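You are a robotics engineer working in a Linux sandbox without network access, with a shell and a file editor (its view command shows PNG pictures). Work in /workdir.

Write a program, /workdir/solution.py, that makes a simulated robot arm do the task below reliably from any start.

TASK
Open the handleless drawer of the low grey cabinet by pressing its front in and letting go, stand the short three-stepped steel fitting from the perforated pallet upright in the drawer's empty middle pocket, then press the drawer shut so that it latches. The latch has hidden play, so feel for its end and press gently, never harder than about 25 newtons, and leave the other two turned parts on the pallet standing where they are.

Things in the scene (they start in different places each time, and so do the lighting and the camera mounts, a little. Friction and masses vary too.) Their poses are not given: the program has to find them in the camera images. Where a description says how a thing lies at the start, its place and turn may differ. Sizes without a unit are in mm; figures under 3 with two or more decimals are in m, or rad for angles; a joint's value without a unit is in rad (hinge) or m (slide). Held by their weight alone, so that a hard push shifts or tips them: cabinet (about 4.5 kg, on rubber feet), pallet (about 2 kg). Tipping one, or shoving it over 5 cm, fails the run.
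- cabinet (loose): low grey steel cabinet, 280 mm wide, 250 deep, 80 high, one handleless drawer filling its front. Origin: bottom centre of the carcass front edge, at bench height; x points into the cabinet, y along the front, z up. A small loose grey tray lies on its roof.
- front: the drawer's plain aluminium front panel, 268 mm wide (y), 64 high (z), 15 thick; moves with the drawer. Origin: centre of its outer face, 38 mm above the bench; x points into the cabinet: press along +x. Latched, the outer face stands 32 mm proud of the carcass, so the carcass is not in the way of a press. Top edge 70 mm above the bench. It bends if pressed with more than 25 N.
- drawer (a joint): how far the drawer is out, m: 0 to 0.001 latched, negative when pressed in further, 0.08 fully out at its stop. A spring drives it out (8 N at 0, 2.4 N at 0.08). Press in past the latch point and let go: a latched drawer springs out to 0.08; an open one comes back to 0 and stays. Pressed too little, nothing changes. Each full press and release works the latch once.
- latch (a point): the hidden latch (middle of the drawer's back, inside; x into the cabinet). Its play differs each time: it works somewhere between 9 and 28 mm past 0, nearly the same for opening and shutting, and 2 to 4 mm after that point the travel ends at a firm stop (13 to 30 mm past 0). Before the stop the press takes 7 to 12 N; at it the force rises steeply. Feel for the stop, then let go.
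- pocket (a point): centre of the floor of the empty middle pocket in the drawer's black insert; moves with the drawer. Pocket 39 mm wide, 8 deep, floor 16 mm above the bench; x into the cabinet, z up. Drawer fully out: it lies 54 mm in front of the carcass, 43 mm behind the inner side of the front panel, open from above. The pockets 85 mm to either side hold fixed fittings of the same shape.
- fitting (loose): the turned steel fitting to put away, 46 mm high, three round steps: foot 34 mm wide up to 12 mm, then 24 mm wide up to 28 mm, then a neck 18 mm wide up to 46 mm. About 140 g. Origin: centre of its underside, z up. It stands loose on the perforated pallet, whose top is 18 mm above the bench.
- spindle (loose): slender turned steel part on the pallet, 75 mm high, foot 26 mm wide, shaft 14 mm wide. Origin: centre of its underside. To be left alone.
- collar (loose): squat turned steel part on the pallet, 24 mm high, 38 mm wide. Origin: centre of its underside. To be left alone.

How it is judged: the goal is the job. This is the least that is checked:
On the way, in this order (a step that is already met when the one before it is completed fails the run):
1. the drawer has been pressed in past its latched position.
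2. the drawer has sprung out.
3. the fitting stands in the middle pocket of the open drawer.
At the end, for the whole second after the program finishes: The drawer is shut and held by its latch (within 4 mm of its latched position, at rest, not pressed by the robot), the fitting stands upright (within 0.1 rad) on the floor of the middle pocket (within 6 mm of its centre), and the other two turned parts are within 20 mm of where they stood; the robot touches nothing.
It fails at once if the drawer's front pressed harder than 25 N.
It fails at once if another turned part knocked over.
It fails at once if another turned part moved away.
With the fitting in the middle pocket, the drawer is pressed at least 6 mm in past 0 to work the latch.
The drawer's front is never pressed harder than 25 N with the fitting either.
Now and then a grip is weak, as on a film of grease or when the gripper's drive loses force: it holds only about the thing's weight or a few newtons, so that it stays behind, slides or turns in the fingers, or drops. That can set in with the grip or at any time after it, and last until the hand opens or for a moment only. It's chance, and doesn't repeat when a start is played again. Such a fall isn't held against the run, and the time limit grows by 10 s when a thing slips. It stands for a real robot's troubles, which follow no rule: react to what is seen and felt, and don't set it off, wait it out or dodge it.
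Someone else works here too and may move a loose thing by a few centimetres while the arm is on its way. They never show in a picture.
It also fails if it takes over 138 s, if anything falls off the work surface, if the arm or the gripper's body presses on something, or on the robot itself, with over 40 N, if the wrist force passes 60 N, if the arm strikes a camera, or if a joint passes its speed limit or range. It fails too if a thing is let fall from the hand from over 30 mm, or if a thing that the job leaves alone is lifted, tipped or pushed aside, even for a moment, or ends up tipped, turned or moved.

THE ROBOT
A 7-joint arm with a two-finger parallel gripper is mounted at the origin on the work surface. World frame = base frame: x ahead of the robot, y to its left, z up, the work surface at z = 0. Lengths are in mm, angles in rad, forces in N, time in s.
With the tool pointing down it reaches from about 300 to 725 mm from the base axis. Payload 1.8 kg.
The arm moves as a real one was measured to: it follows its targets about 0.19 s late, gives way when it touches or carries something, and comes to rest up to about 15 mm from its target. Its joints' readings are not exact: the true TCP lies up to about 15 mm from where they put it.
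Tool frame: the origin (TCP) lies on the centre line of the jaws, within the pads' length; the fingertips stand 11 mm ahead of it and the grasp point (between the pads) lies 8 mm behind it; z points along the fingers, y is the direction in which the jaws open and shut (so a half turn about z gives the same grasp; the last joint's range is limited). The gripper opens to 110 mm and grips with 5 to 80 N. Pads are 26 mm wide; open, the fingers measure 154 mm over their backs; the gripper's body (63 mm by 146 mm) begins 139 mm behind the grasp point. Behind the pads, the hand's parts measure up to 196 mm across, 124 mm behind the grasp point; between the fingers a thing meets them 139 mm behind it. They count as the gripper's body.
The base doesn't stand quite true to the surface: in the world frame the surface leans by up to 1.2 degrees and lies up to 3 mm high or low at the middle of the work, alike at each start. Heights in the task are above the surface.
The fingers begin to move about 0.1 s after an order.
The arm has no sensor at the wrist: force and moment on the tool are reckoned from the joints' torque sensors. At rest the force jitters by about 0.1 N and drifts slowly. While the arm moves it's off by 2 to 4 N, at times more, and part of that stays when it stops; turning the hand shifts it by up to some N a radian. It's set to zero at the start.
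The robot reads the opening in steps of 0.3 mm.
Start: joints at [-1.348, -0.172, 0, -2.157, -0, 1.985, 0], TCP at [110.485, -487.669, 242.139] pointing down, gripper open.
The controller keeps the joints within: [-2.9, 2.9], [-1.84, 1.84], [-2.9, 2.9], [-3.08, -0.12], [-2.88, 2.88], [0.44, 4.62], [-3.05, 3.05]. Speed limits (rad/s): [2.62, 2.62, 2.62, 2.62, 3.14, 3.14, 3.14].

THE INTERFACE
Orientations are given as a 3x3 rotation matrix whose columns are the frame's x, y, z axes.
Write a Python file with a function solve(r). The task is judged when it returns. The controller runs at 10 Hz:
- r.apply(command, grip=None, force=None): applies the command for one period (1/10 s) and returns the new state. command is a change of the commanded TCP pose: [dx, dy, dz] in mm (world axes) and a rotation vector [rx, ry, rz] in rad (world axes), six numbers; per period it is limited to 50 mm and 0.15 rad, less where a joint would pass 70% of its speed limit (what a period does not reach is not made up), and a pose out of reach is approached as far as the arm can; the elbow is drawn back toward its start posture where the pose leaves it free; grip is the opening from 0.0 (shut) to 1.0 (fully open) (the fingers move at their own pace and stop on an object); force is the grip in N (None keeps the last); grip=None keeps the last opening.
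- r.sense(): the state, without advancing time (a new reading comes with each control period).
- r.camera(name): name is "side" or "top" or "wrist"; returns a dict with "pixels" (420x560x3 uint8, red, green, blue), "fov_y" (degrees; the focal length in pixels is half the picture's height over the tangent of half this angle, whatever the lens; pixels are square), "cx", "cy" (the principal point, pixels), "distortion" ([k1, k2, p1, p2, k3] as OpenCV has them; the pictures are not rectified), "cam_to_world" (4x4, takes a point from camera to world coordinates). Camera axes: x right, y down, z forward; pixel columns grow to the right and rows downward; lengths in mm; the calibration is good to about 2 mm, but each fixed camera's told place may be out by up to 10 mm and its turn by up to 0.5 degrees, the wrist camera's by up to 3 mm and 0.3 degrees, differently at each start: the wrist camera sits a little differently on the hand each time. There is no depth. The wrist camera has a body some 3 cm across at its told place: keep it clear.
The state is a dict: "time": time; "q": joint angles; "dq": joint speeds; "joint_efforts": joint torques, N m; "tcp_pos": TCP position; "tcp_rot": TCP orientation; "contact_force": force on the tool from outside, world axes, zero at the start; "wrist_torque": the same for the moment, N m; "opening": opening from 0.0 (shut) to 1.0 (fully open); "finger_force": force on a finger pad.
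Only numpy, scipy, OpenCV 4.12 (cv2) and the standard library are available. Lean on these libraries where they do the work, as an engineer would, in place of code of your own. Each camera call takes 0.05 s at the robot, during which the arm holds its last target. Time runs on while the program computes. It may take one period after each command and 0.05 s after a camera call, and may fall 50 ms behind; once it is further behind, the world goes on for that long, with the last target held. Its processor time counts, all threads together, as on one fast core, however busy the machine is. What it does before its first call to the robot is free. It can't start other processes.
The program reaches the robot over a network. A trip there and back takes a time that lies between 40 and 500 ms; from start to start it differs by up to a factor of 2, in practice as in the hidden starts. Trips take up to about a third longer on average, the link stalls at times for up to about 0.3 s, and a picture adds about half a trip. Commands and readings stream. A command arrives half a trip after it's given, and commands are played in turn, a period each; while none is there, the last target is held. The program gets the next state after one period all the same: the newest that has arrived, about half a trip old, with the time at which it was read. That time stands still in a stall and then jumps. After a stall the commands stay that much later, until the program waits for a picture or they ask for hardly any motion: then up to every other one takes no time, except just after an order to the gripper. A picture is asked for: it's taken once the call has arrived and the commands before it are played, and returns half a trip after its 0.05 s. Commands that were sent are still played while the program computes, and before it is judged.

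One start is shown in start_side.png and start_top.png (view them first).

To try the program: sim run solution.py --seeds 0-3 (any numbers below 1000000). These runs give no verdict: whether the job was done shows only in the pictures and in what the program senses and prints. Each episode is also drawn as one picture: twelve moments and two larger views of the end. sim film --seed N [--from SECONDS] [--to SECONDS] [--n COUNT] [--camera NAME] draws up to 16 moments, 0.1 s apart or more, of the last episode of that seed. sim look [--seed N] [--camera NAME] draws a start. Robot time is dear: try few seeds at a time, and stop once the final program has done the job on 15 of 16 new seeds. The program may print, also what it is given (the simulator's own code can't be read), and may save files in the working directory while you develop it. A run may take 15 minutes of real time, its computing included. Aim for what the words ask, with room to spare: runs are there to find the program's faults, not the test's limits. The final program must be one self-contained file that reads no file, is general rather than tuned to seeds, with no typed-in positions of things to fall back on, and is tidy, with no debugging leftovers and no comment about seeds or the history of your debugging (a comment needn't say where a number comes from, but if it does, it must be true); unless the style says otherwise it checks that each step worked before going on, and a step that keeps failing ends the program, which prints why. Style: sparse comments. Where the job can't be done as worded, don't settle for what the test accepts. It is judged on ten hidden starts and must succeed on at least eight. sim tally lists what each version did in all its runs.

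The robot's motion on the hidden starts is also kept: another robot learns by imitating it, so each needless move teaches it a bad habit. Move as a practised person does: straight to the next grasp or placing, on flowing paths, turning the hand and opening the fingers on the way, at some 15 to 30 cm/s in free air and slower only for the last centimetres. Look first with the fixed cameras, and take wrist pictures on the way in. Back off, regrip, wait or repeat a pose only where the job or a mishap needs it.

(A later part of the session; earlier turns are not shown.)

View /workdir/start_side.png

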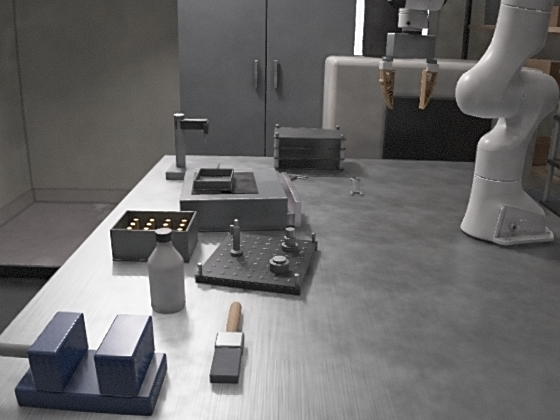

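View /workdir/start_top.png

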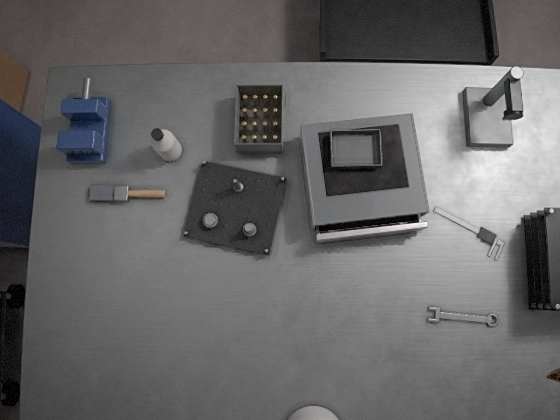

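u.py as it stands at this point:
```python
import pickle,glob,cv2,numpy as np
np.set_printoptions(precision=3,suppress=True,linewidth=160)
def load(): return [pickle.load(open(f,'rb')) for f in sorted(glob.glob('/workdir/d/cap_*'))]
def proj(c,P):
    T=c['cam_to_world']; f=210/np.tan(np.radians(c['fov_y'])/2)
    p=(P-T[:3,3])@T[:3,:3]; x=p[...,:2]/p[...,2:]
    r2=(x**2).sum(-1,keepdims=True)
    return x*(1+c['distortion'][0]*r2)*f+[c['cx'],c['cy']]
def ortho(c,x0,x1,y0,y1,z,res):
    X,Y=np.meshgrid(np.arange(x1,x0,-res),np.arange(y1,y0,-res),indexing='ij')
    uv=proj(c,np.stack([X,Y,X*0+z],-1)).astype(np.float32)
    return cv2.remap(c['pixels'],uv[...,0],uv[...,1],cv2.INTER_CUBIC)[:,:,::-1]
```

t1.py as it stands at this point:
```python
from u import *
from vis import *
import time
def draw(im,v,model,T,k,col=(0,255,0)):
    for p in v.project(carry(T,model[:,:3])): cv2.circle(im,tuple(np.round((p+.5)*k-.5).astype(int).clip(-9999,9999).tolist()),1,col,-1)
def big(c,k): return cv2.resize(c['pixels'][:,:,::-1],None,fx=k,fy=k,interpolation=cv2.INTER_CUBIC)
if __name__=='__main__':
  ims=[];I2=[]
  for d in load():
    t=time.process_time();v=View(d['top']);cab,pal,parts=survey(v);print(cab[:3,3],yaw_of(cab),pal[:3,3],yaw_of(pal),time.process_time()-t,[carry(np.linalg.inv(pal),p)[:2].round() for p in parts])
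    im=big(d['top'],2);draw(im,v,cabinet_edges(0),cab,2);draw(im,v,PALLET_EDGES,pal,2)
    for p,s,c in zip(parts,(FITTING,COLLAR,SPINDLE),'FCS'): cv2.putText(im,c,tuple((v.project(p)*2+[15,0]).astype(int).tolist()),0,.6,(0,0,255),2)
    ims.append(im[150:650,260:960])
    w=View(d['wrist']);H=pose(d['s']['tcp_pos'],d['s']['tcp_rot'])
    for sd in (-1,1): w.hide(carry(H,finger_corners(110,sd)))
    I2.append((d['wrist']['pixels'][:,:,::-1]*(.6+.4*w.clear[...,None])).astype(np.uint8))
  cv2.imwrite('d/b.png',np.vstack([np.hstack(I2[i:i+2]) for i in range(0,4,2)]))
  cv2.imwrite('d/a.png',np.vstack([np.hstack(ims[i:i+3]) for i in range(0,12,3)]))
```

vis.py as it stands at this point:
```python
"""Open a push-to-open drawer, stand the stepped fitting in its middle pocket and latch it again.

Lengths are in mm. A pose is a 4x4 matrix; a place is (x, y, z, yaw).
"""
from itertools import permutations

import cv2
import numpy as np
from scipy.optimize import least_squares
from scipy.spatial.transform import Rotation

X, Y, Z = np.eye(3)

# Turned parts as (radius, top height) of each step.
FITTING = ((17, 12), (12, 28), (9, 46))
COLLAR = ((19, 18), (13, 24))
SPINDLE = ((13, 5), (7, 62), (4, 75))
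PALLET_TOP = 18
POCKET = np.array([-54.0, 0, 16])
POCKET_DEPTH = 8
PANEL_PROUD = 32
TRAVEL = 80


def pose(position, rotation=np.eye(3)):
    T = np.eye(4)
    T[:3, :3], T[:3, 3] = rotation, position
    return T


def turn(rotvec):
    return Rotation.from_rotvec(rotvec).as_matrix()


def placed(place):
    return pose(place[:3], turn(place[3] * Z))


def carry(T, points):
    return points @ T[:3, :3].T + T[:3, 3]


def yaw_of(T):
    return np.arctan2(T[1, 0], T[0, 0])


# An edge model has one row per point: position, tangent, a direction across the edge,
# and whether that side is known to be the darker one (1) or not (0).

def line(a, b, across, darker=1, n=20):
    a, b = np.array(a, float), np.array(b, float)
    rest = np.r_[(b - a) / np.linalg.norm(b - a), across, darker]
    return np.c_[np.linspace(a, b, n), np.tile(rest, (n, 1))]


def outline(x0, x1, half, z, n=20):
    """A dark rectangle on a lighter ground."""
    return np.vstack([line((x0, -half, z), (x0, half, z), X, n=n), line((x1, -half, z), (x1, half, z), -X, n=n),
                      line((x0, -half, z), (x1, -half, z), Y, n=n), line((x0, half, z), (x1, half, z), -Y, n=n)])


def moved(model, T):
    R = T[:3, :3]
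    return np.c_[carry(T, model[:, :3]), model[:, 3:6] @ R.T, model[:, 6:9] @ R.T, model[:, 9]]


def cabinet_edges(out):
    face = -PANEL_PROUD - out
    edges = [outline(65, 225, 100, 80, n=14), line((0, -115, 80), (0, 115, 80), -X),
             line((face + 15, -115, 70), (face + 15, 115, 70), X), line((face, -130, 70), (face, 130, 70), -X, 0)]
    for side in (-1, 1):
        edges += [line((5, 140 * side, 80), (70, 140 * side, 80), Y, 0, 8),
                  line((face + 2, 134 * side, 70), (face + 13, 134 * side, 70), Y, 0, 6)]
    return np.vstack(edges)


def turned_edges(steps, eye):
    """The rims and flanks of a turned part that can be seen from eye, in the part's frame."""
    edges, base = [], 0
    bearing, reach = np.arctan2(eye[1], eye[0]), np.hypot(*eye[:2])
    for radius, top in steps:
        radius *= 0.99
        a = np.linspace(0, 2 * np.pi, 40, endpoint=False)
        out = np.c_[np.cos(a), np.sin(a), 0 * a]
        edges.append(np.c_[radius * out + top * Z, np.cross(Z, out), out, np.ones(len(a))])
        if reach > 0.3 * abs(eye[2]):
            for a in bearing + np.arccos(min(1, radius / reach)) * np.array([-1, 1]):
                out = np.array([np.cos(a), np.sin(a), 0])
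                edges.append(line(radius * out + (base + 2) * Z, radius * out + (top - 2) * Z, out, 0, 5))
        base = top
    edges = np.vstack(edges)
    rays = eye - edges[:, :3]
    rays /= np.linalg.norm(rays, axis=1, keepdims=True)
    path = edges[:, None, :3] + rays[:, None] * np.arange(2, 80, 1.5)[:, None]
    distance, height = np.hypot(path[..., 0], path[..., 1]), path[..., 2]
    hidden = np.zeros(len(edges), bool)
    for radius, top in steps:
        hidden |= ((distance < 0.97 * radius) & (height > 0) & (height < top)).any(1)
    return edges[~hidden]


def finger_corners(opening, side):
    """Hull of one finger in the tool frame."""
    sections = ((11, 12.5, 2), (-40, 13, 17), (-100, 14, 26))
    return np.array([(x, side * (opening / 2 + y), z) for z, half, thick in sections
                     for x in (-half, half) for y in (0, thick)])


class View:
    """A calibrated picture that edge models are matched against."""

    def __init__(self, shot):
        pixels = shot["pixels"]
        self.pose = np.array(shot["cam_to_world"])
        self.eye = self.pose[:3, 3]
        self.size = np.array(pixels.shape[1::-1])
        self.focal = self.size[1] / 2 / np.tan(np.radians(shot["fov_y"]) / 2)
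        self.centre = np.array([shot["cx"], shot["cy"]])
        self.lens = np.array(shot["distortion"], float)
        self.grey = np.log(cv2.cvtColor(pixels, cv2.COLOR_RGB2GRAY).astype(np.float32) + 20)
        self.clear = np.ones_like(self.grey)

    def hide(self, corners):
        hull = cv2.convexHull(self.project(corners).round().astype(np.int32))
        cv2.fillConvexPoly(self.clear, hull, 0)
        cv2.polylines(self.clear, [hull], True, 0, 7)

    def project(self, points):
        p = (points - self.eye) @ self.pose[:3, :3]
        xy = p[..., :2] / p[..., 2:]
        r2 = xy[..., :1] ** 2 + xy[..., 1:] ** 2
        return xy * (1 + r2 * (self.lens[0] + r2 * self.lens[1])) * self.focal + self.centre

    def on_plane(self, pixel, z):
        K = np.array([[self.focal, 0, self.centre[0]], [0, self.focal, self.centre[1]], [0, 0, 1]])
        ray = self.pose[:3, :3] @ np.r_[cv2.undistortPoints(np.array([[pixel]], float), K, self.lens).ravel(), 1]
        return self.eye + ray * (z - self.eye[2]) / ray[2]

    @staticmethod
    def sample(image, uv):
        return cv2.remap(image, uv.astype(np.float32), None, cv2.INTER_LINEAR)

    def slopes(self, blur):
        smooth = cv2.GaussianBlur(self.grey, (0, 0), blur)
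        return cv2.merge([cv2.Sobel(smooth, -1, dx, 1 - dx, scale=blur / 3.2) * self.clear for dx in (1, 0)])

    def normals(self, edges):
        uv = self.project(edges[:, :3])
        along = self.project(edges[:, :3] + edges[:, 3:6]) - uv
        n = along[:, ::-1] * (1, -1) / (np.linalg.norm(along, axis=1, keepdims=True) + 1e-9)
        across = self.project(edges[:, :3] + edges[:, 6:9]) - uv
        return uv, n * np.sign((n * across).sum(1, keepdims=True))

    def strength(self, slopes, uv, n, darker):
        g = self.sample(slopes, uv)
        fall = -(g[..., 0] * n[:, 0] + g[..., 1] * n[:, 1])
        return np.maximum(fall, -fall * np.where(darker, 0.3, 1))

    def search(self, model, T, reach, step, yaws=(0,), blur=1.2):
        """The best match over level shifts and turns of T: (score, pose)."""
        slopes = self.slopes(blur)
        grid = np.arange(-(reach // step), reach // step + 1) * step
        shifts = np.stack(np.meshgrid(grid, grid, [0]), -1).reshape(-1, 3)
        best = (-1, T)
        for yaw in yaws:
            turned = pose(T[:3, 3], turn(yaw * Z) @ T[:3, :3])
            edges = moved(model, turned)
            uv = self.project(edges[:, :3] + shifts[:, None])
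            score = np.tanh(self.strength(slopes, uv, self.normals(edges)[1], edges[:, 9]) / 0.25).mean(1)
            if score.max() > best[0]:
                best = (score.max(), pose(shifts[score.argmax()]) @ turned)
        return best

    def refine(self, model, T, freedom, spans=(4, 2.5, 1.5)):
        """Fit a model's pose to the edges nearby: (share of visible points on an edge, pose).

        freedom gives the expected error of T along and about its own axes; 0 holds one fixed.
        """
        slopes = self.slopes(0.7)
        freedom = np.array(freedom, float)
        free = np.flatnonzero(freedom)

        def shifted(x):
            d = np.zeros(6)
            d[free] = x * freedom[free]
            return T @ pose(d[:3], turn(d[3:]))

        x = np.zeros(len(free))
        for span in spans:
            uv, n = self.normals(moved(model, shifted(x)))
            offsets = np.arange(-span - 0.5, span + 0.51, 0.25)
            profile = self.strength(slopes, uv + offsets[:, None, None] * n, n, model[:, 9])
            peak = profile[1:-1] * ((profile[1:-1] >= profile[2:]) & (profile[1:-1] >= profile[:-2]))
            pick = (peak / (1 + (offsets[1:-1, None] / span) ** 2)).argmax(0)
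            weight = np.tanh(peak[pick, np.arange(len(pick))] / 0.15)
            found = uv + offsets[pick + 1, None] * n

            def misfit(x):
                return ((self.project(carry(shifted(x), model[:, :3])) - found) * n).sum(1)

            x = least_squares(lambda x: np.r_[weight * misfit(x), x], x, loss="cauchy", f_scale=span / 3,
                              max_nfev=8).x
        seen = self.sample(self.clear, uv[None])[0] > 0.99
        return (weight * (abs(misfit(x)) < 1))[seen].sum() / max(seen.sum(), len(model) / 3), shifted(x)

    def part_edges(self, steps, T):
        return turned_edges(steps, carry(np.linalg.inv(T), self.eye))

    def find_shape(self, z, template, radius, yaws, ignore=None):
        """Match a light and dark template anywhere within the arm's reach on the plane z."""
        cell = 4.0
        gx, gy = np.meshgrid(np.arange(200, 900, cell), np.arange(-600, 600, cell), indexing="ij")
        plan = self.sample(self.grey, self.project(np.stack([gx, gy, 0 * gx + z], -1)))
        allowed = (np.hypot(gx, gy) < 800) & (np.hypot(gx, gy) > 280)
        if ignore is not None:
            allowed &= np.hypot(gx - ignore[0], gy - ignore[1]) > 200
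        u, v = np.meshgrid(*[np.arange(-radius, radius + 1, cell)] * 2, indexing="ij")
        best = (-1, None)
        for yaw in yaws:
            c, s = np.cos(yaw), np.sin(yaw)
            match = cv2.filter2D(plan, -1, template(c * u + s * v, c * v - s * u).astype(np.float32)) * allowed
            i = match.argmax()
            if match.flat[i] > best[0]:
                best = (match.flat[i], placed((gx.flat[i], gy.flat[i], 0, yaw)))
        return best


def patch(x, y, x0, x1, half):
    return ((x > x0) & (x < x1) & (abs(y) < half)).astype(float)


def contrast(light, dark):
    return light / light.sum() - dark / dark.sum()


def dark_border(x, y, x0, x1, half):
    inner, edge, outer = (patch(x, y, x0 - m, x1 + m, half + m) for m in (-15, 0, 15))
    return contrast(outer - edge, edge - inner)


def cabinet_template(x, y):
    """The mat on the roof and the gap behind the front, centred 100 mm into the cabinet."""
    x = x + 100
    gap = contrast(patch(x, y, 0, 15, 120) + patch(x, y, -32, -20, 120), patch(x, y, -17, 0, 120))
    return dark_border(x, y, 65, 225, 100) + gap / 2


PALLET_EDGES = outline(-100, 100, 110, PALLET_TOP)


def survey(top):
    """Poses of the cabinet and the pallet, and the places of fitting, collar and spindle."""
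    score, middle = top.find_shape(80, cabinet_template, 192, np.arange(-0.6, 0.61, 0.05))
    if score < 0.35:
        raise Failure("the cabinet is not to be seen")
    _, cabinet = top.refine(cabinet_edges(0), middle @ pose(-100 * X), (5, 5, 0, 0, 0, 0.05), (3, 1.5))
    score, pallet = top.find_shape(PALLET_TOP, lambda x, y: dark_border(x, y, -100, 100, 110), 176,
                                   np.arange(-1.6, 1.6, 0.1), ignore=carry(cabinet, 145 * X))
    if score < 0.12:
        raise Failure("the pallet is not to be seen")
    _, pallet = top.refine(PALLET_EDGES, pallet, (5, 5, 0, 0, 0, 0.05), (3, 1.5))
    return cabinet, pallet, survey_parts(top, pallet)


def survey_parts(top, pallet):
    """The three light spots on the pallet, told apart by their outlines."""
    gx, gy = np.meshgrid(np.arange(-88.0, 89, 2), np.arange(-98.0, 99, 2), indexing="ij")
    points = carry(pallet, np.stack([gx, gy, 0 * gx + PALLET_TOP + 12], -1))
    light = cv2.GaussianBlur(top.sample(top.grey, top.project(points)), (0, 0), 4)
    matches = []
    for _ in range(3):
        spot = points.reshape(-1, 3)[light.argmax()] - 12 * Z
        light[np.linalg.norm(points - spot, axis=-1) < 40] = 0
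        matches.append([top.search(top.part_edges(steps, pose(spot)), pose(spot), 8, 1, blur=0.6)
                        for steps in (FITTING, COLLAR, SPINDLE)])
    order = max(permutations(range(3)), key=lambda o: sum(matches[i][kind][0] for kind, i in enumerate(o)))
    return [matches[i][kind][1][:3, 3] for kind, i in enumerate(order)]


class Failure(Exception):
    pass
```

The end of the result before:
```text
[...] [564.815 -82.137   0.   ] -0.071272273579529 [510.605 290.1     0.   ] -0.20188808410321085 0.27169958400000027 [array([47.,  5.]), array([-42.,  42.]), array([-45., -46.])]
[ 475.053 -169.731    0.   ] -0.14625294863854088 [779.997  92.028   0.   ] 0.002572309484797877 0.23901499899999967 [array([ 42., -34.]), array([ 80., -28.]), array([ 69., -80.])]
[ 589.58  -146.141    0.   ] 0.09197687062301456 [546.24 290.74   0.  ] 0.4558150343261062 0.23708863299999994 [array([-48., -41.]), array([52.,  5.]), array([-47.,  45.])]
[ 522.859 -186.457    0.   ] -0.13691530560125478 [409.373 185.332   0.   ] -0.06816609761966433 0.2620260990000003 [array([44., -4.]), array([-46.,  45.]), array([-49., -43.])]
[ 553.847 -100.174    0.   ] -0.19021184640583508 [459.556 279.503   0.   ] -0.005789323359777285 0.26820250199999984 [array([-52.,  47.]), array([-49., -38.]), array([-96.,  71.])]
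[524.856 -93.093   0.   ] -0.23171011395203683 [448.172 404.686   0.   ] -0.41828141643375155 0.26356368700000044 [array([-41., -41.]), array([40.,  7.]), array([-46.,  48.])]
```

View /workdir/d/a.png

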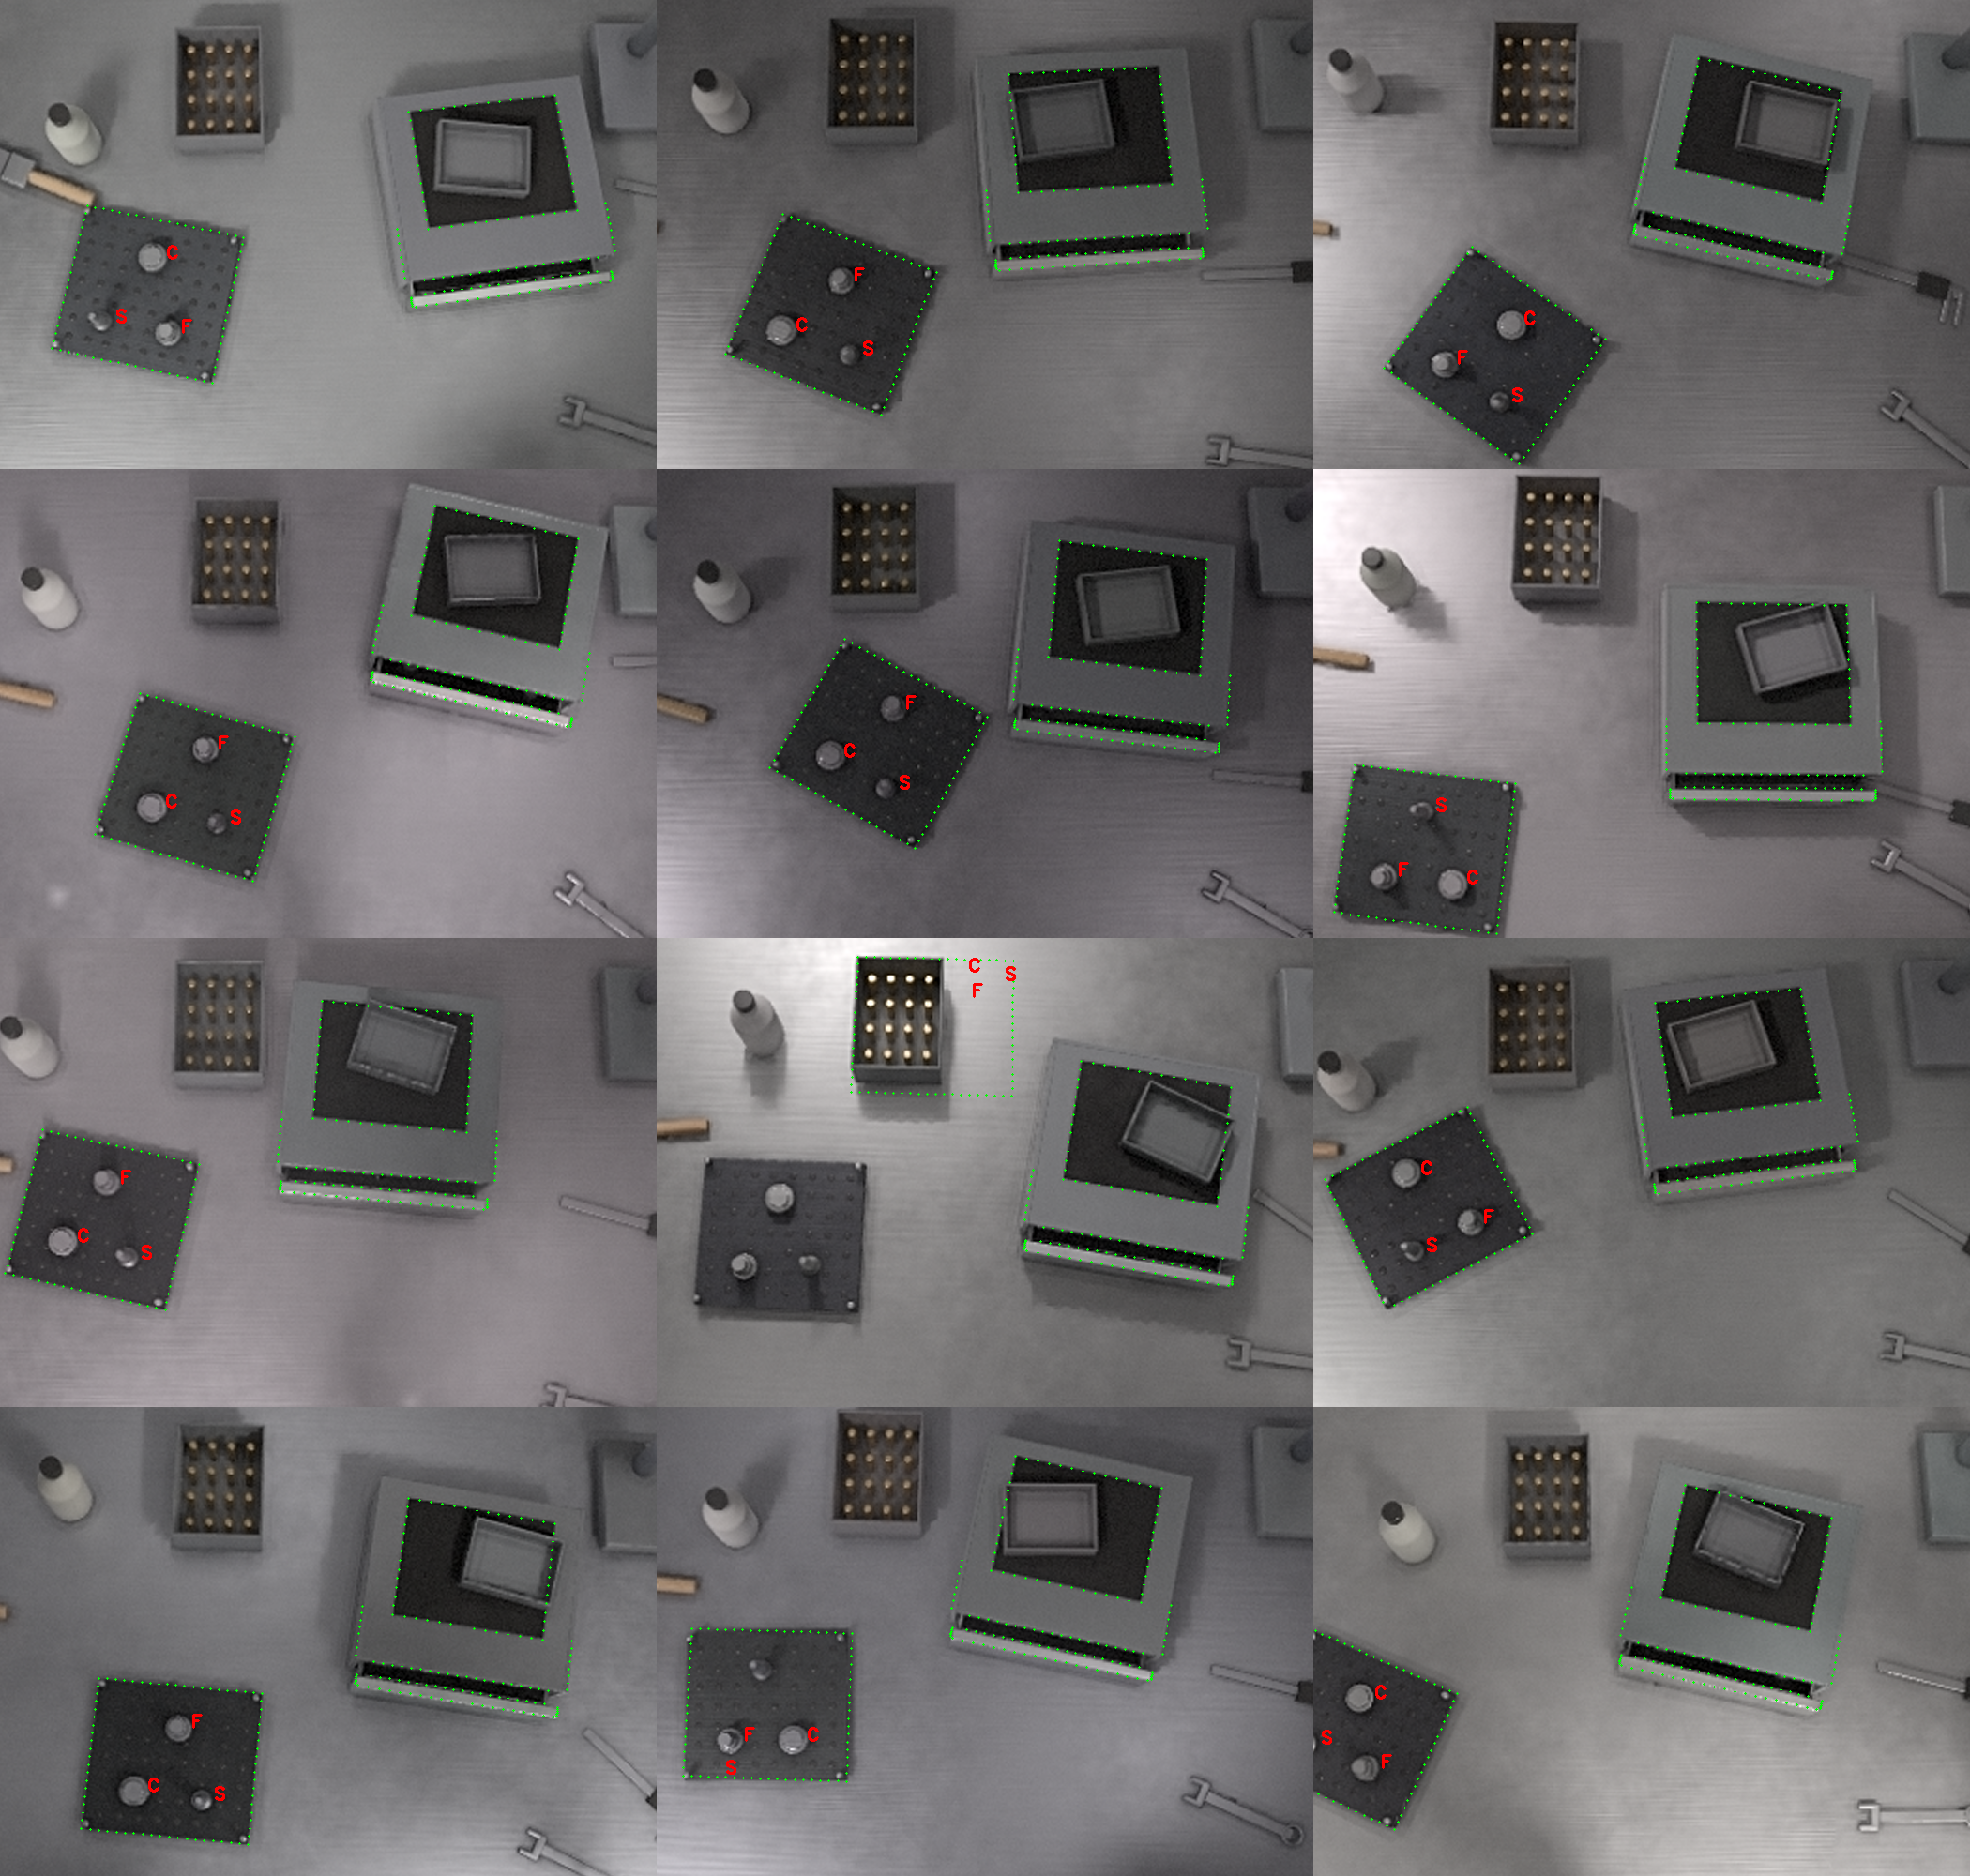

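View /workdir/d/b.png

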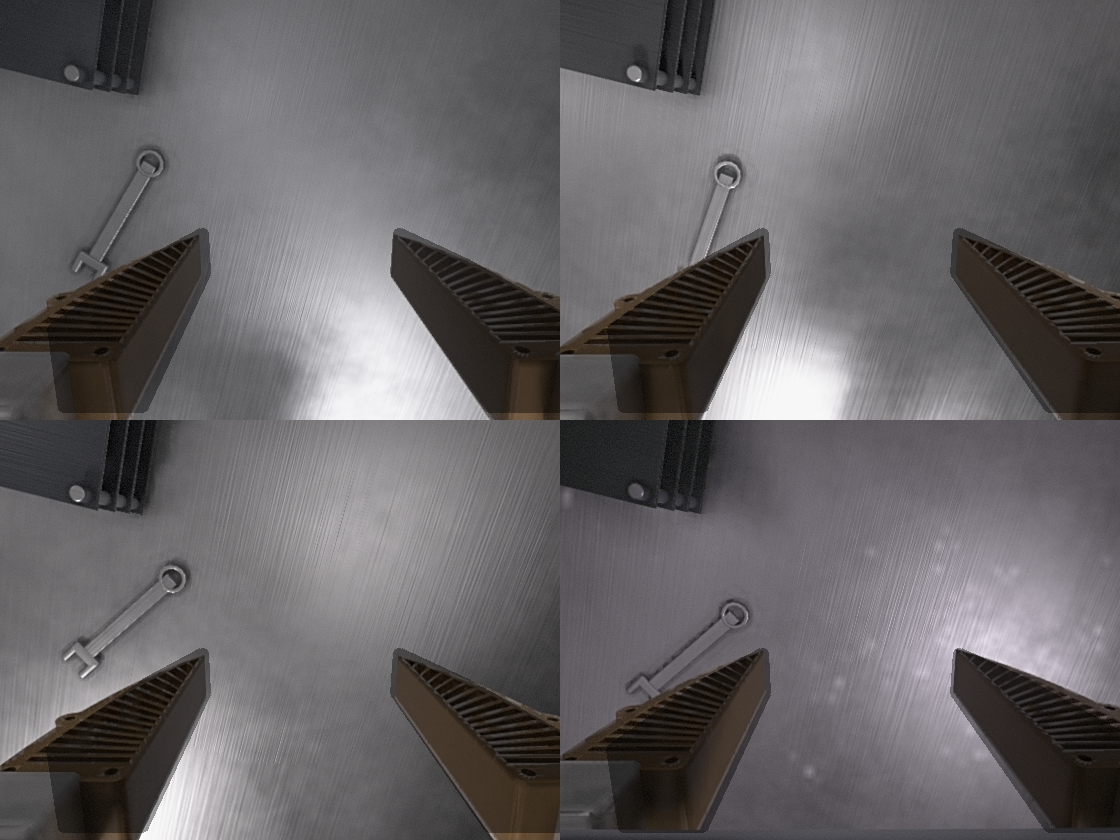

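```bash
cd /workdir; python - <<'E'
s=open('vis.py').read()
s=s.replace("        allowed = (np.hypot(gx, gy) < 800)","        plan = np.tanh((plan - cv2.GaussianBlur(plan, (0, 0), 5)) / 0.1)\n        allowed = (np.hypot(gx, gy) < 800)")
s=s.replace("(-40, 13, 17), (-100, 14, 26))","(-50, 13, 22), (-110, 14, 45))")
s=s.replace('''    light = cv2.GaussianBlur(top.sample(top.grey, top.project(points)), (0, 0), 4)
''','''    plan = top.sample(top.grey, top.project(points))
    light = cv2.morphologyEx(cv2.GaussianBlur(plan, (0, 0), 1.5), cv2.MORPH_TOPHAT, np.ones((23, 23)))
    light = cv2.GaussianBlur(light, (0, 0), 4, borderType=cv2.BORDER_CONSTANT)
''').replace("< 40] = 0","< 40] = -1")
s=s.replace("if score < 0.35","if score < 0.8").replace("if score < 0.12","if score < 0.7")
s=s.replace('''class Failure(Exception):
    pass
''','').rstrip()+'\n'
s=s.replace('''def pose(position''','''class Failure(Exception):
    """The job cannot go on."""


class Slip(Exception):
    """The fitting has left the fingers."""


def pose(position''')
open('vis.py','w').write(s)
E
cat > job.py <<'E'


def hand_down(position, yaw, pitch=0.0):
    """A tool pose pointing down; pitch leans the fingertips ahead."""
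    return pose(position, turn(yaw * Z) @ turn(-pitch * Y) @ np.diag([1.0, -1, -1]))


def rotation_between(a, b):
    return Rotation.from_matrix(b[:3, :3] @ a[:3, :3].T).as_rotvec()


def ease(u):
    u = np.clip(u, 0, 1)
    return u * u * (3 - 2 * u)


class Arm:
    """Streams targets to the soft, late arm and keeps track of what was sent."""

    def __init__(self, robot):
        self.robot = robot
        self.state = robot.sense()
        self.target = self.pose
        self.sent = []
        self.holding = False
        began = self.state["time"]
        self.first_top = View(robot.camera("top"))
        between = robot.sense()["time"]
        self.mount = np.linalg.inv(self.pose) @ robot.camera("wrist")["cam_to_world"]
        trip = (robot.sense()["time"] - between - 0.05) / 1.5
        self.lag = np.clip(trip, 0.04, 0.6) / PERIOD + 1.7

    @property
    def pose(self):
        return pose(self.state["tcp_pos"], self.state["tcp_rot"])

    @property
    def opening(self):
        return self.state["opening"] * STROKE

    @property
    def force(self):
        return np.array(self.state["contact_force"])

    def step(self, target, opening=None):
        command = np.r_[target[:3, 3] - self.target[:3, 3], rotation_between(self.target, target)]
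        grip = None if opening is None else opening / STROKE
        self.state = self.robot.apply(command, grip=grip, force=GRIP_FORCE)
        self.target = target
        self.sent.append(target)
        if self.holding and self.opening < 10:
            self.holding = False
            raise Slip

    def shift(self, offset):
        self.step(pose(offset) @ self.target)

    def look(self):
        """A wrist view without the fingers, and the hand's pose when it was taken."""
        view = View(self.robot.camera("wrist"))
        self.state = self.robot.sense()
        self.sent += [self.target] * 5
        hand = view.pose @ np.linalg.inv(self.mount)
        for side in (-1, 1):
            view.hide(carry(hand, finger_corners(self.opening, side)))
        return view, hand

    def move(self, *legs, opening=None):
        """Flow through (pose, mean speed) legs, each begun before the last has ended."""
        start = last = self.target
        plan, end, previous = [], 0, 0
        for goal, speed in legs:
            offset, rotvec = goal[:3, 3] - last[:3, 3], rotation_between(last, goal)
            duration = max(np.linalg.norm(offset) / speed, np.linalg.norm(rotvec) / 0.7, 0.4)
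            begin = end - 0.45 * min(duration, previous)
            plan.append((begin, duration, offset, rotvec))
            last, end, previous = goal, begin + duration, duration
        for t in np.arange(1, np.ceil(end / PERIOD) + 1) * PERIOD:
            position, rotation = start[:3, 3], start[:3, :3]
            for begin, duration, offset, rotvec in plan:
                share = ease((t - begin) / duration)
                position, rotation = position + share * offset, turn(share * rotvec) @ rotation
            self.step(pose(position, rotation), opening)
            opening = None

    def sag(self, point):
        """How far a point of the hand is from where the targets sent so far should have put it."""
        recent = np.array([carry(T, point) for T in self.sent[-14:]])[::-1]
        weights = np.exp(-0.5 * ((np.arange(len(recent)) - self.lag) / 1.3) ** 2)
        return carry(self.pose, point) - weights @ recent / weights.sum()

    def home_in(self, point, goal, speed, tolerance, patience=3.0):
        """Bring a point of the hand to goal, making up for joint friction and load on the way."""
        start = carry(self.pose, point)
        sag = start - carry(self.target, point)
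        duration = max(np.linalg.norm(goal - start) / speed, 0.3)
        for t in np.arange(PERIOD, duration + patience, PERIOD):
            wanted = start + (goal - start) * np.r_[[ease(1.5 * t / duration)] * 2, ease(t / duration)]
            sag += 0.4 * (self.sag(point) - sag)
            self.shift(wanted - sag - carry(self.target, point))
            if t >= duration and (abs(carry(self.pose, point) - goal) < tolerance).all():
                return True
        return False

    def lower(self, point, goal):
        """Lower a point of the hand toward goal until it rests on something; returns its height."""
        sag = carry(self.pose, point) - carry(self.target, point)
        level = carry(self.target, point)[2]
        heights = []
        while level + sag[2] > goal[2] - 16:
            level -= 2
            sag[:2] += 0.3 * np.clip((self.sag(point) - sag)[:2], -1.5, 1.5)
            self.shift(np.r_[goal[:2] - sag[:2], level] - carry(self.target, point))
            heights.append((self.state["time"], carry(self.pose, point)[2]))
            if len(heights) > self.lag + 2 and at_rest(heights, 0.2, 0.4) and heights[-1][1] < goal[2] + 2.5:
                break
        rest = carry(self.pose, point)[2]
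        self.shift(max(0, rest - sag[2] - level - 2) * Z)
        return rest

    def feel_for_stop(self, direction, idle, enough):
        """Push along direction, slower as the force grows, until the travel ends."""
        track, start = [], self.target[:3, 3] @ direction
        while self.target[:3, 3] @ direction < start + 130:
            push = idle - self.force @ direction
            stale = bool(track) and self.state["time"] == track[-1][0]
            track.append((self.state["time"], self.pose[:3, 3] @ direction))
            if push > 19.5 or push > enough and at_rest(track, 0.3, 0.5):
                return
            self.shift(direction * PERIOD * (0 if stale else np.clip(2.4 * (enough + 2.5 - push), 6, 24)))
        raise Failure("no stop was felt behind the drawer's front")


def at_rest(track, seconds, distance):
    """Whether a list of (time, position) has stayed within distance for its last seconds."""
    now, here = track[-1]
    earlier = [x for t, x in track if t <= now - seconds + 0.02]
    return bool(earlier) and abs(here - earlier[-1]) < distance


class Job:
    def __init__(self, robot):
        self.arm = Arm(robot)
        self.cabinet, self.pallet, (fitting, *self.others) = survey(self.arm.first_top)
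        self.fitting = pose(fitting)
        self.held = None

    def at_cabinet(self, x, z, pitch=0.0):
        return hand_down(carry(self.cabinet, np.array([x, 0, z])), yaw_of(self.cabinet), pitch)

    def see_shut_drawer(self, view):
        model = cabinet_edges(0)
        _, T = view.search(model[::2], self.cabinet, 54, 3, np.arange(-0.2, 0.21, 0.025), blur=2.5)
        fit, T = view.refine(model, T, (5, 10, 6, 0, 0, 0.05), (6, 3, 1.5))
        if fit > 0.35:
            self.cabinet = T
        return fit > 0.35

    def see_open_drawer(self, view, reach):
        """Locate the open drawer by the two fittings fixed in it."""
        def model(T):
            seats = [pose(POCKET + 85 * side * Y) for side in (-1, 1)]
            return np.vstack([moved(view.part_edges(FITTING, T @ seat), seat) for seat in seats])

        middle = pose(POCKET)
        T = self.cabinet
        for stride, span, step, yaws, blur in ((3, reach, 2.5, np.arange(-reach, reach + 1, 6) / 250, 2.2),
                                               (1, 3, 1, (-0.012, 0, 0.012), 1.2)):
            edges = moved(model(T), np.linalg.inv(middle))[::stride]
            T = view.search(edges, T @ middle, span, step, yaws, blur)[1] @ np.linalg.inv(middle)
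        for spans in ((5, 3), (2, 1.5)):
            fit, T = view.refine(model(T), T, (4, 4, 8, 0, 0, 0.03), spans)
        if fit > 0.4:
            self.cabinet = T
        return fit > 0.4

    def see_standing(self, view, around, reach):
        """The pose of the fitting standing near around, or None."""
        T = around
        for stride, span, step, blur in ((2, reach, 1.5, 1.6), (1, 3, 0.5, 1.0)):
            _, T = view.search(view.part_edges(FITTING, T)[::stride], T, span, step, blur=blur)
        fit, T = view.refine(view.part_edges(FITTING, T), T, (3, 3, 0.7, 0, 0, 0), (2.5, 1.5))
        return T if fit > 0.4 else None

    def see_pallet(self, view):
        _, T = view.search(PALLET_EDGES[::2], self.pallet, 52, 4, np.arange(-0.24, 0.25, 0.04), blur=3)
        fit, T = view.refine(PALLET_EDGES, T, (5, 5, 8, 0, 0, 0.05), (7, 3, 1.5))
        if fit > 0.4:
            change = T @ np.linalg.inv(self.pallet)
            self.pallet, self.fitting = T, change @ self.fitting
            self.others = [carry(change, p) for p in self.others]

    def see_held(self, view, hand):
        """Update the fitting's pose in the hand."""
        T = hand @ self.held
        _, T = view.search(view.part_edges(FITTING, T), T, 6, 0.5, blur=1.0)
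        fit, T = view.refine(view.part_edges(FITTING, T), T, (3, 3, 0.7, 0.01, 0.05, 0), (3, 1.5))
        if fit < 0.4:
            raise Failure("the fitting is not seen in the hand")
        self.held = np.linalg.inv(hand) @ T

    def press(self, out, attempt):
        """Go down ahead of the front, push it to its stop and stay there."""
        arm, inward = self.arm, self.cabinet[:3, 0]
        touch = -PANEL_PROUD - FINGER_HALF_WIDTH
        arm.move((self.at_cabinet(touch - out - 24, PRESS_HEIGHT, PRESS_PITCH), 120), opening=0)
        idle = []
        for _ in range(5):
            arm.shift(inward * 3.5)
            idle.append(arm.force @ inward)
        if out:
            while (self.at_cabinet(touch + 4, 0)[:3, 3] - arm.target[:3, 3]) @ inward > 0:
                arm.shift(inward * 7)
        arm.feel_for_stop(inward, np.median(idle), 15.5 + 1.5 * attempt)

    def open_drawer(self):
        arm = self.arm
        arm.move((self.at_cabinet(-75, 125, PRESS_PITCH), FAST), opening=0)
        for attempt in range(3):
            if not self.see_shut_drawer(arm.look()[0]):
                raise Failure("the drawer's front is not where it was")
            self.press(0, attempt)
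            arm.move((self.at_cabinet(-140, PRESS_HEIGHT, PRESS_PITCH), 130), (self.at_cabinet(-140, HOVER), 150))
            if self.see_open_drawer(arm.look()[0], 18):
                return
            arm.move((self.at_cabinet(-75, 125, PRESS_PITCH), FAST))
        raise Failure("the drawer does not spring out")

    def shut_drawer(self):
        arm = self.arm
        for attempt in range(3):
            self.press(TRAVEL, attempt)
            arm.move((self.at_cabinet(-70, PRESS_HEIGHT, PRESS_PITCH), 110),
                     (self.at_cabinet(-85, 125, PRESS_PITCH), 150))
            view = arm.look()[0]
            if not self.see_open_drawer(view, 12) and self.see_shut_drawer(view):
                return
            arm.move((self.at_cabinet(-150, 125, PRESS_PITCH), FAST))
        raise Failure("the drawer does not latch")

    def pick(self):
        arm, yaw = self.arm, yaw_of(self.cabinet)
        arm.move((hand_down(self.fitting[:3, 3] + (HOVER - PALLET_TOP) * Z, yaw), FAST), opening=JAWS)
        view, _ = arm.look()
        self.see_pallet(view)
        found = self.see_standing(view, self.fitting, 54)
        if found is None:
            raise Failure("the fitting is not on the pallet")
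        arm.move((hand_down(found[:3, 3] + 72 * Z, yaw), 100))
        found = self.see_standing(arm.look()[0], found, 45)
        if found is None:
            raise Failure("the fitting is not on the pallet")
        self.fitting = pose(found[:3, 3], turn(yaw * Z))
        arm.home_in(np.zeros(3), found[:3, 3] + GRIP_HEIGHT * Z, 50, (3, 2, 2))
        track = []
        for _ in range(25):
            arm.step(arm.target, 0)
            track.append((arm.state["time"], arm.opening))
            if arm.opening < JAWS - 8 and at_rest(track, 0.1, 0.7):
                break
        self.held = np.linalg.inv(arm.pose) @ self.fitting
        self.held[1, 3] = 0
        arm.holding = True

    def over_pocket(self, height):
        """The hand's pose that holds the fitting upright, height above the pocket's floor."""
        return self.cabinet @ pose(POCKET + height * Z) @ np.linalg.inv(self.held)

    def place(self):
        arm = self.arm
        arm.move((pose(95 * Z) @ arm.target, 150), (self.over_pocket(90), FAST))
        for reach in (54, 18):
            view, hand = arm.look()
            if not self.see_open_drawer(view, reach):
                raise Failure("the open drawer is not to be seen")
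            self.see_held(view, hand)
            if reach > 18:
                arm.move((self.over_pocket(30), 90))
        foot, floor = self.held[:3, 3], carry(self.cabinet, POCKET)
        arm.home_in(foot, floor + (POCKET_DEPTH + 4) * Z, 25, (1.0, 1.0, 3))
        rest = arm.lower(foot, floor)
        if rest > floor[2] + 4.5:
            raise Failure("the fitting does not go into the pocket")
        arm.holding = False
        for _ in range(3):
            arm.step(arm.target, JAWS)
        arm.move((self.at_cabinet(-54, 115), 150), (self.at_cabinet(-130, 125, PRESS_PITCH), FAST))
        view, _ = arm.look()
        self.see_open_drawer(view, 12)
        seat = self.cabinet @ pose(POCKET)
        found = self.see_standing(view, seat, 12)
        if found is None or np.linalg.norm(found[:2, 3] - seat[:2, 3]) > 4.5:
            raise Failure("the fitting is not in the pocket")


def solve(r):
    try:
        job = Job(r)
        job.open_drawer()
        job.pick()
        job.place()
        job.shut_drawer()
    except Failure as why:
        print("Stopped:", why)
E
cat > build.sh <<'E'
python - <<'F'
s=open('/workdir/vis.py').read().replace("TRAVEL = 80\n","""TRAVEL = 80

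PERIOD = 0.1
STROKE = 110
FINGER_HALF_WIDTH = 13
GRIP_FORCE = 40
JAWS = 54  # opening for taking and releasing the fitting
GRIP_HEIGHT = 29  # TCP above the fitting's underside: the pads lie on its middle step
HOVER = 135  # TCP height that clears the spindle
FAST = 200
PRESS_HEIGHT = 52
PRESS_PITCH = 0.1
""")
open('/workdir/solution.py','w').write(s+open('/workdir/job.py').read())
F
E
cat > dev.py <<'E'
import numpy as np, pickle, time, traceback, os
S={}
exec(compile(open('/workdir/solution.py').read(),'solution.py','exec'),S)
np.set_printoptions(precision=1,suppress=True,linewidth=170)
class R:
    def __init__(s,r): s.r=r; s.log=[]; s.pics=[]; s.fits=[]; s.tag=''
    def sense(s): return s.r.sense()
    def apply(s,c,grip=None,force=None):
        st=s.r.apply(c,grip=grip,force=force); s.log.append((s.tag,np.array(c),grip,st)); return st
    def camera(s,n):
        c=s.r.camera(n); s.pics.append((n,c,s.r.sense())); return c
def solve(r):
    w=R(r); V,A,J=S['View'],S['Arm'],S['Job']; last={}
    def wrap(cls,n,after=None,tag=False):
        f=getattr(cls,n,None)
        if f is None: return
        f=getattr(f,'orig',f)
        def g(self,*a,**k):
            if tag: w.tag=n
            t0=r.sense()['time']
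            o=f(self,*a,**k)
            if after: after(self,a,o,t0)
            return o
        g.orig=f; setattr(cls,n,g)
    def P(*a): print('%5.1f'%r.sense()['time'],*a)
    def ref(v,a,o,t0): w.fits.append((len(w.pics)-1,a[0],o[1],o[0])); last['f']=o[0]
    wrap(V,'refine',ref)
    yaw=S['yaw_of']
    cab=lambda n:lambda j,a,o,t0:P(n,o,'%.2f'%last['f'],j.cabinet[:3,3],'%.3f'%yaw(j.cabinet))
    wrap(J,'see_shut_drawer',cab('shut'));wrap(J,'see_open_drawer',cab('open'))
    wrap(J,'see_pallet',lambda j,a,o,t0:P('pallet %.2f'%last['f'],j.pallet[:3,3],'exp',j.fitting[:3,3]))
    wrap(J,'see_standing',lambda j,a,o,t0:P('standing %.2f'%last['f'],None if o is None else (o[:3,3],o[:3,3]-a[1][:3,3])))
    wrap(J,'see_held',lambda j,a,o,t0:P('held %.2f'%last['f'],j.held[:3,3],j.held[:2,2]*100,'op %.1f'%j.arm.opening))
    wrap(J,'see_loose',lambda j,a,o,t0:P('loose %.2f'%last['f'],None if o is None else (o[:3,3],o[:3,2])))
    wrap(J,'__init__',lambda j,a,o,t0:P('survey',j.cabinet[:3,3],'%.3f'%yaw(j.cabinet),j.pallet[:3,3],j.fitting[:3,3],'lag %.1f'%j.arm.lag))
    wrap(A,'move',tag=True)
    wrap(A,'home_in',lambda m,a,o,t0:P('home',o,'%.1fs'%(m.state['time']-t0),S['carry'](m.pose,a[0])-a[1]),True)
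    wrap(A,'lower',lambda m,a,o,t0:P('lower %.1fs'%(m.state['time']-t0),S['carry'](m.pose,a[0])-a[1]),True)
    wrap(A,'feel_for_stop',lambda m,a,o,t0:P('stop %.1fs idle %.1f push %.1f'%(m.state['time']-t0,a[1],a[1]-m.force@a[0]),m.pose[:3,3]),True)
    if os.path.exists('/workdir/hook.py'): exec(open('/workdir/hook.py').read(),dict(S=S,w=w,P=P,np=np,r=r))
    try: S['solve'](w)
    except Exception: print(traceback.format_exc())
    finally:
        n='/workdir/d/r_%d.pkl'%(time.time_ns()//1000%10**11); print(n)
        pickle.dump((w.log,w.pics,w.fits),open(n,'wb'))
E
cat > show.py <<'E'
import sys
from u import *
from t1 import draw,big,View
log,pics,fits=pickle.load(open(sys.argv[1],'rb'))
sel=eval(sys.argv[2]) if len(sys.argv)>2 else range(2,len(pics)); k=float(sys.argv[3]) if len(sys.argv)>3 else 1.1
ims=[]
for i in sel:
    c=pics[i][1];im=big(c,k);v=View(c);F=[f for f in fits if f[0]==i]
    for a,f in enumerate(F):
        if a+1<len(F) and np.linalg.norm(F[a+1][2]-f[2])<8: continue
        draw(im,v,f[1][::2],f[2],k,(0,255,0) if f[3]>.4 else (0,0,255))
    cv2.putText(im,'%d %.1f'%(i,pics[i][2]['time']),(5,20),0,.6,(0,255,255),2);ims.append(im)
n=3 if k<1.3 else 2
while len(ims)%n: ims.append(ims[0]*0)
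cv2.imwrite('d/a.png',np.vstack([np.hstack(ims[i:i+n]) for i in range(0,len(ims),n)]))
E
sh build.sh; python t1.py; python - <<'E'
from u import *
from vis import *
for d in load():
    t=View(d['top']);s,m=t.find_shape(80, cabinet_template, 192, np.arange(-0.6, 0.61, 0.05))
    print(s,t.find_shape(18, lambda x, y: dark_border(x, y, -100, 100, 110), 176,np.arange(-1.6, 1.6, 0.1), ignore=m[:3,3])[0],end=' | ')
E
sim run dev.py --seeds 0-1
```

```text
[ 505.693 -222.502    0.   ] 0.10707549520679056 [492.763 253.38    0.   ] -0.22337728491407036 0.3057137950000002 [array([-49., -39.]), array([46.,  4.]), array([-52.,  51.])]
[ 558.213 -151.357    0.   ] 0.048940731800173415 [473.23  195.409   0.   ] -0.3733154075876349 0.2795711040000002 [array([42.,  3.]), array([-46.,  51.]), array([-43., -43.])]
[ 575.819 -130.115    0.   ] -0.21372123550153904 [417.058 187.345   0.   ] -0.5895452518863908 0.28794939399999997 [array([-50.,  48.]), array([43.,  5.]), array([-49., -41.])]
[ 593.981 -179.019    0.   ] -0.2199867638736277 [460.132 189.557   0.   ] -0.2722900771918033 0.2934600250000001 [array([49.,  1.]), array([-46.,  46.]), array([-42., -43.])]
[ 532.908 -176.027    0.   ] -0.13305878509185673 [512.853 135.851   0.   ] -0.5206388682228581 0.26974077800000007 [array([47.,  6.]), array([-49.,  46.]), array([-51., -39.])]
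[ 458.087 -155.044    0.   ] 0.011484960126860382 [354.134 301.267   0.   ] -0.0913439386865323 0.283608997 [array([-44.,  48.]), array([-43., -45.]), array([-72., -60.])]
[564.759 -81.954   0.   ] -0.07237332855536822 [510.711 290.214   0.   ] -0.20292790414003908 0.2868075919999997 [array([47.,  5.]), array([-43.,  42.]), array([-45., -47.])]
[ 475.053 -169.731    0.   ] -0.14625294863854088 [480.199 285.819   0.   ] -0.001473628029681323 0.29836485999999995 [array([-44.,  44.]), array([48.,  3.]), array([-40., -43.])]
[ 589.58  -146.141    0.   ] 0.09197687062301456 [546.24 290.74   0.  ] 0.4558150343261062 0.2890850349999998 [array([-48., -42.]), array([52.,  5.]), array([-47.,  44.])]
[ 522.99  -186.514    0.   ] -0.1361074857419962 [409.373 185.332   0.   ] -0.06816609761966433 0.28235520999999997 [array([43., -3.]), array([-46.,  45.]), array([-49., -43.])]
[ 553.847 -100.174    0.   ] -0.19021184640583508 [459.556 279.503   0.   ] -0.005789323359777285 0.285560716 [array([-52.,  47.]), array([-49., -38.]), array([45.,  9.])]
[524.856 -93.093   0.   ] -0.23171011395203683 [448.172 404.686   0.   ] -0.41828141643375155 0.29020365900000034 [array([-42., -41.]), array([40.,  7.]), array([-46.,  48.])]
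2.6612723 1.2019126 | 2.5521955 1.2671514 | 2.2517295 1.3514192 | 2.608121 1.4343199 | 2.6491714 1.3831645 | 2.550935 1.2280588 | 2.3458943 1.4348826 | 2.4759424 1.2601255 | 2.5427108 1.4090384 | 2.2790604 1.5285528 | 2.6285262 1.203307 | 2.5033224 1.4322666 | seed 0: ran (20.68 s, 0.72 s of it while the program computed)
  peaks (forces smoothed over 0.04 s; joint_speed as a share of its limit): {'wrist_N': 18.03, 'joint_speed': 0.28}
  printed:
      1.0 survey [ 558.2 -151.4    0. ] 0.049 [473.2 195.4   0. ] [513.8 182.8  18. ] lag 4.6
      4.3 shut True 0.57 [ 552.5 -161.6    4.6] 0.050
      8.8 stop 3.4s idle -7.5 push 15.5 [ 527.4 -159.4   56.3]
     10.9 open True 0.68 [ 553.3 -162.2    2.3] 0.046
     13.3 pallet 0.43 [475.6 187.1   0.8] exp [515.9 173.6  18.8]
     13.4 standing 0.62 (array([511.9, 173.2,  18.6]), array([-4. , -0.4, -0.2]))
     14.4 standing 0.57 (array([511.7, 173.5,  18.5]), array([-0.1,  0.3, -0.1]))
     15.7 home True 1.3s [ 0.1 -0.7 -0.6]
     19.2 open True 0.78 [ 553.7 -162.8    2.8] 0.041
    Stopped: the fitting is not seen in the hand
    /workdir/d/r_18253788427.pkl
seed 1: ran (24.01 s, 0.44 s of it while the program computed)
  peaks (forces smoothed over 0.04 s; joint_speed as a share of its limit): {'wrist_N': 18.03, 'joint_speed': 0.26}
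  printed:
      0.9 survey [ 505.7 -222.5    0. ] 0.107 [492.8 253.4   0. ] [436.6 226.4  18. ] lag 4.0
      3.5 shut True 0.50 [ 512.3 -245.2   -0.4] 0.099
      8.8 stop 4.1s idle 0.7 push 15.7 [ 500.5 -241.9   52. ]
     11.0 open True 0.70 [ 512.4 -244.9    1.7] 0.094
     13.9 pallet 0.71 [506.6 238.5   0. ] exp [450.1 212.1  18. ]
     13.9 standing 0.66 (array([447.9, 208.5,   9.2]), array([-2.2, -3.6, -8.9]))
     14.9 standing 0.66 (array([446.7, 209.6,   9.2]), array([-1.1,  1. , -0. ]))
     18.7 home False 3.8s [3.8 0.9 0.5]
     22.6 open True 0.77 [ 513.  -245.6    2.5] 0.090
    Stopped: the fitting is not seen in the hand
    /workdir/d/r_18257884925.pkl
seed 0 drawn, picture: /workdir/pics/film_15_0.png
seed 1 drawn, picture: /workdir/pics/film_15_1.png
2 run
```

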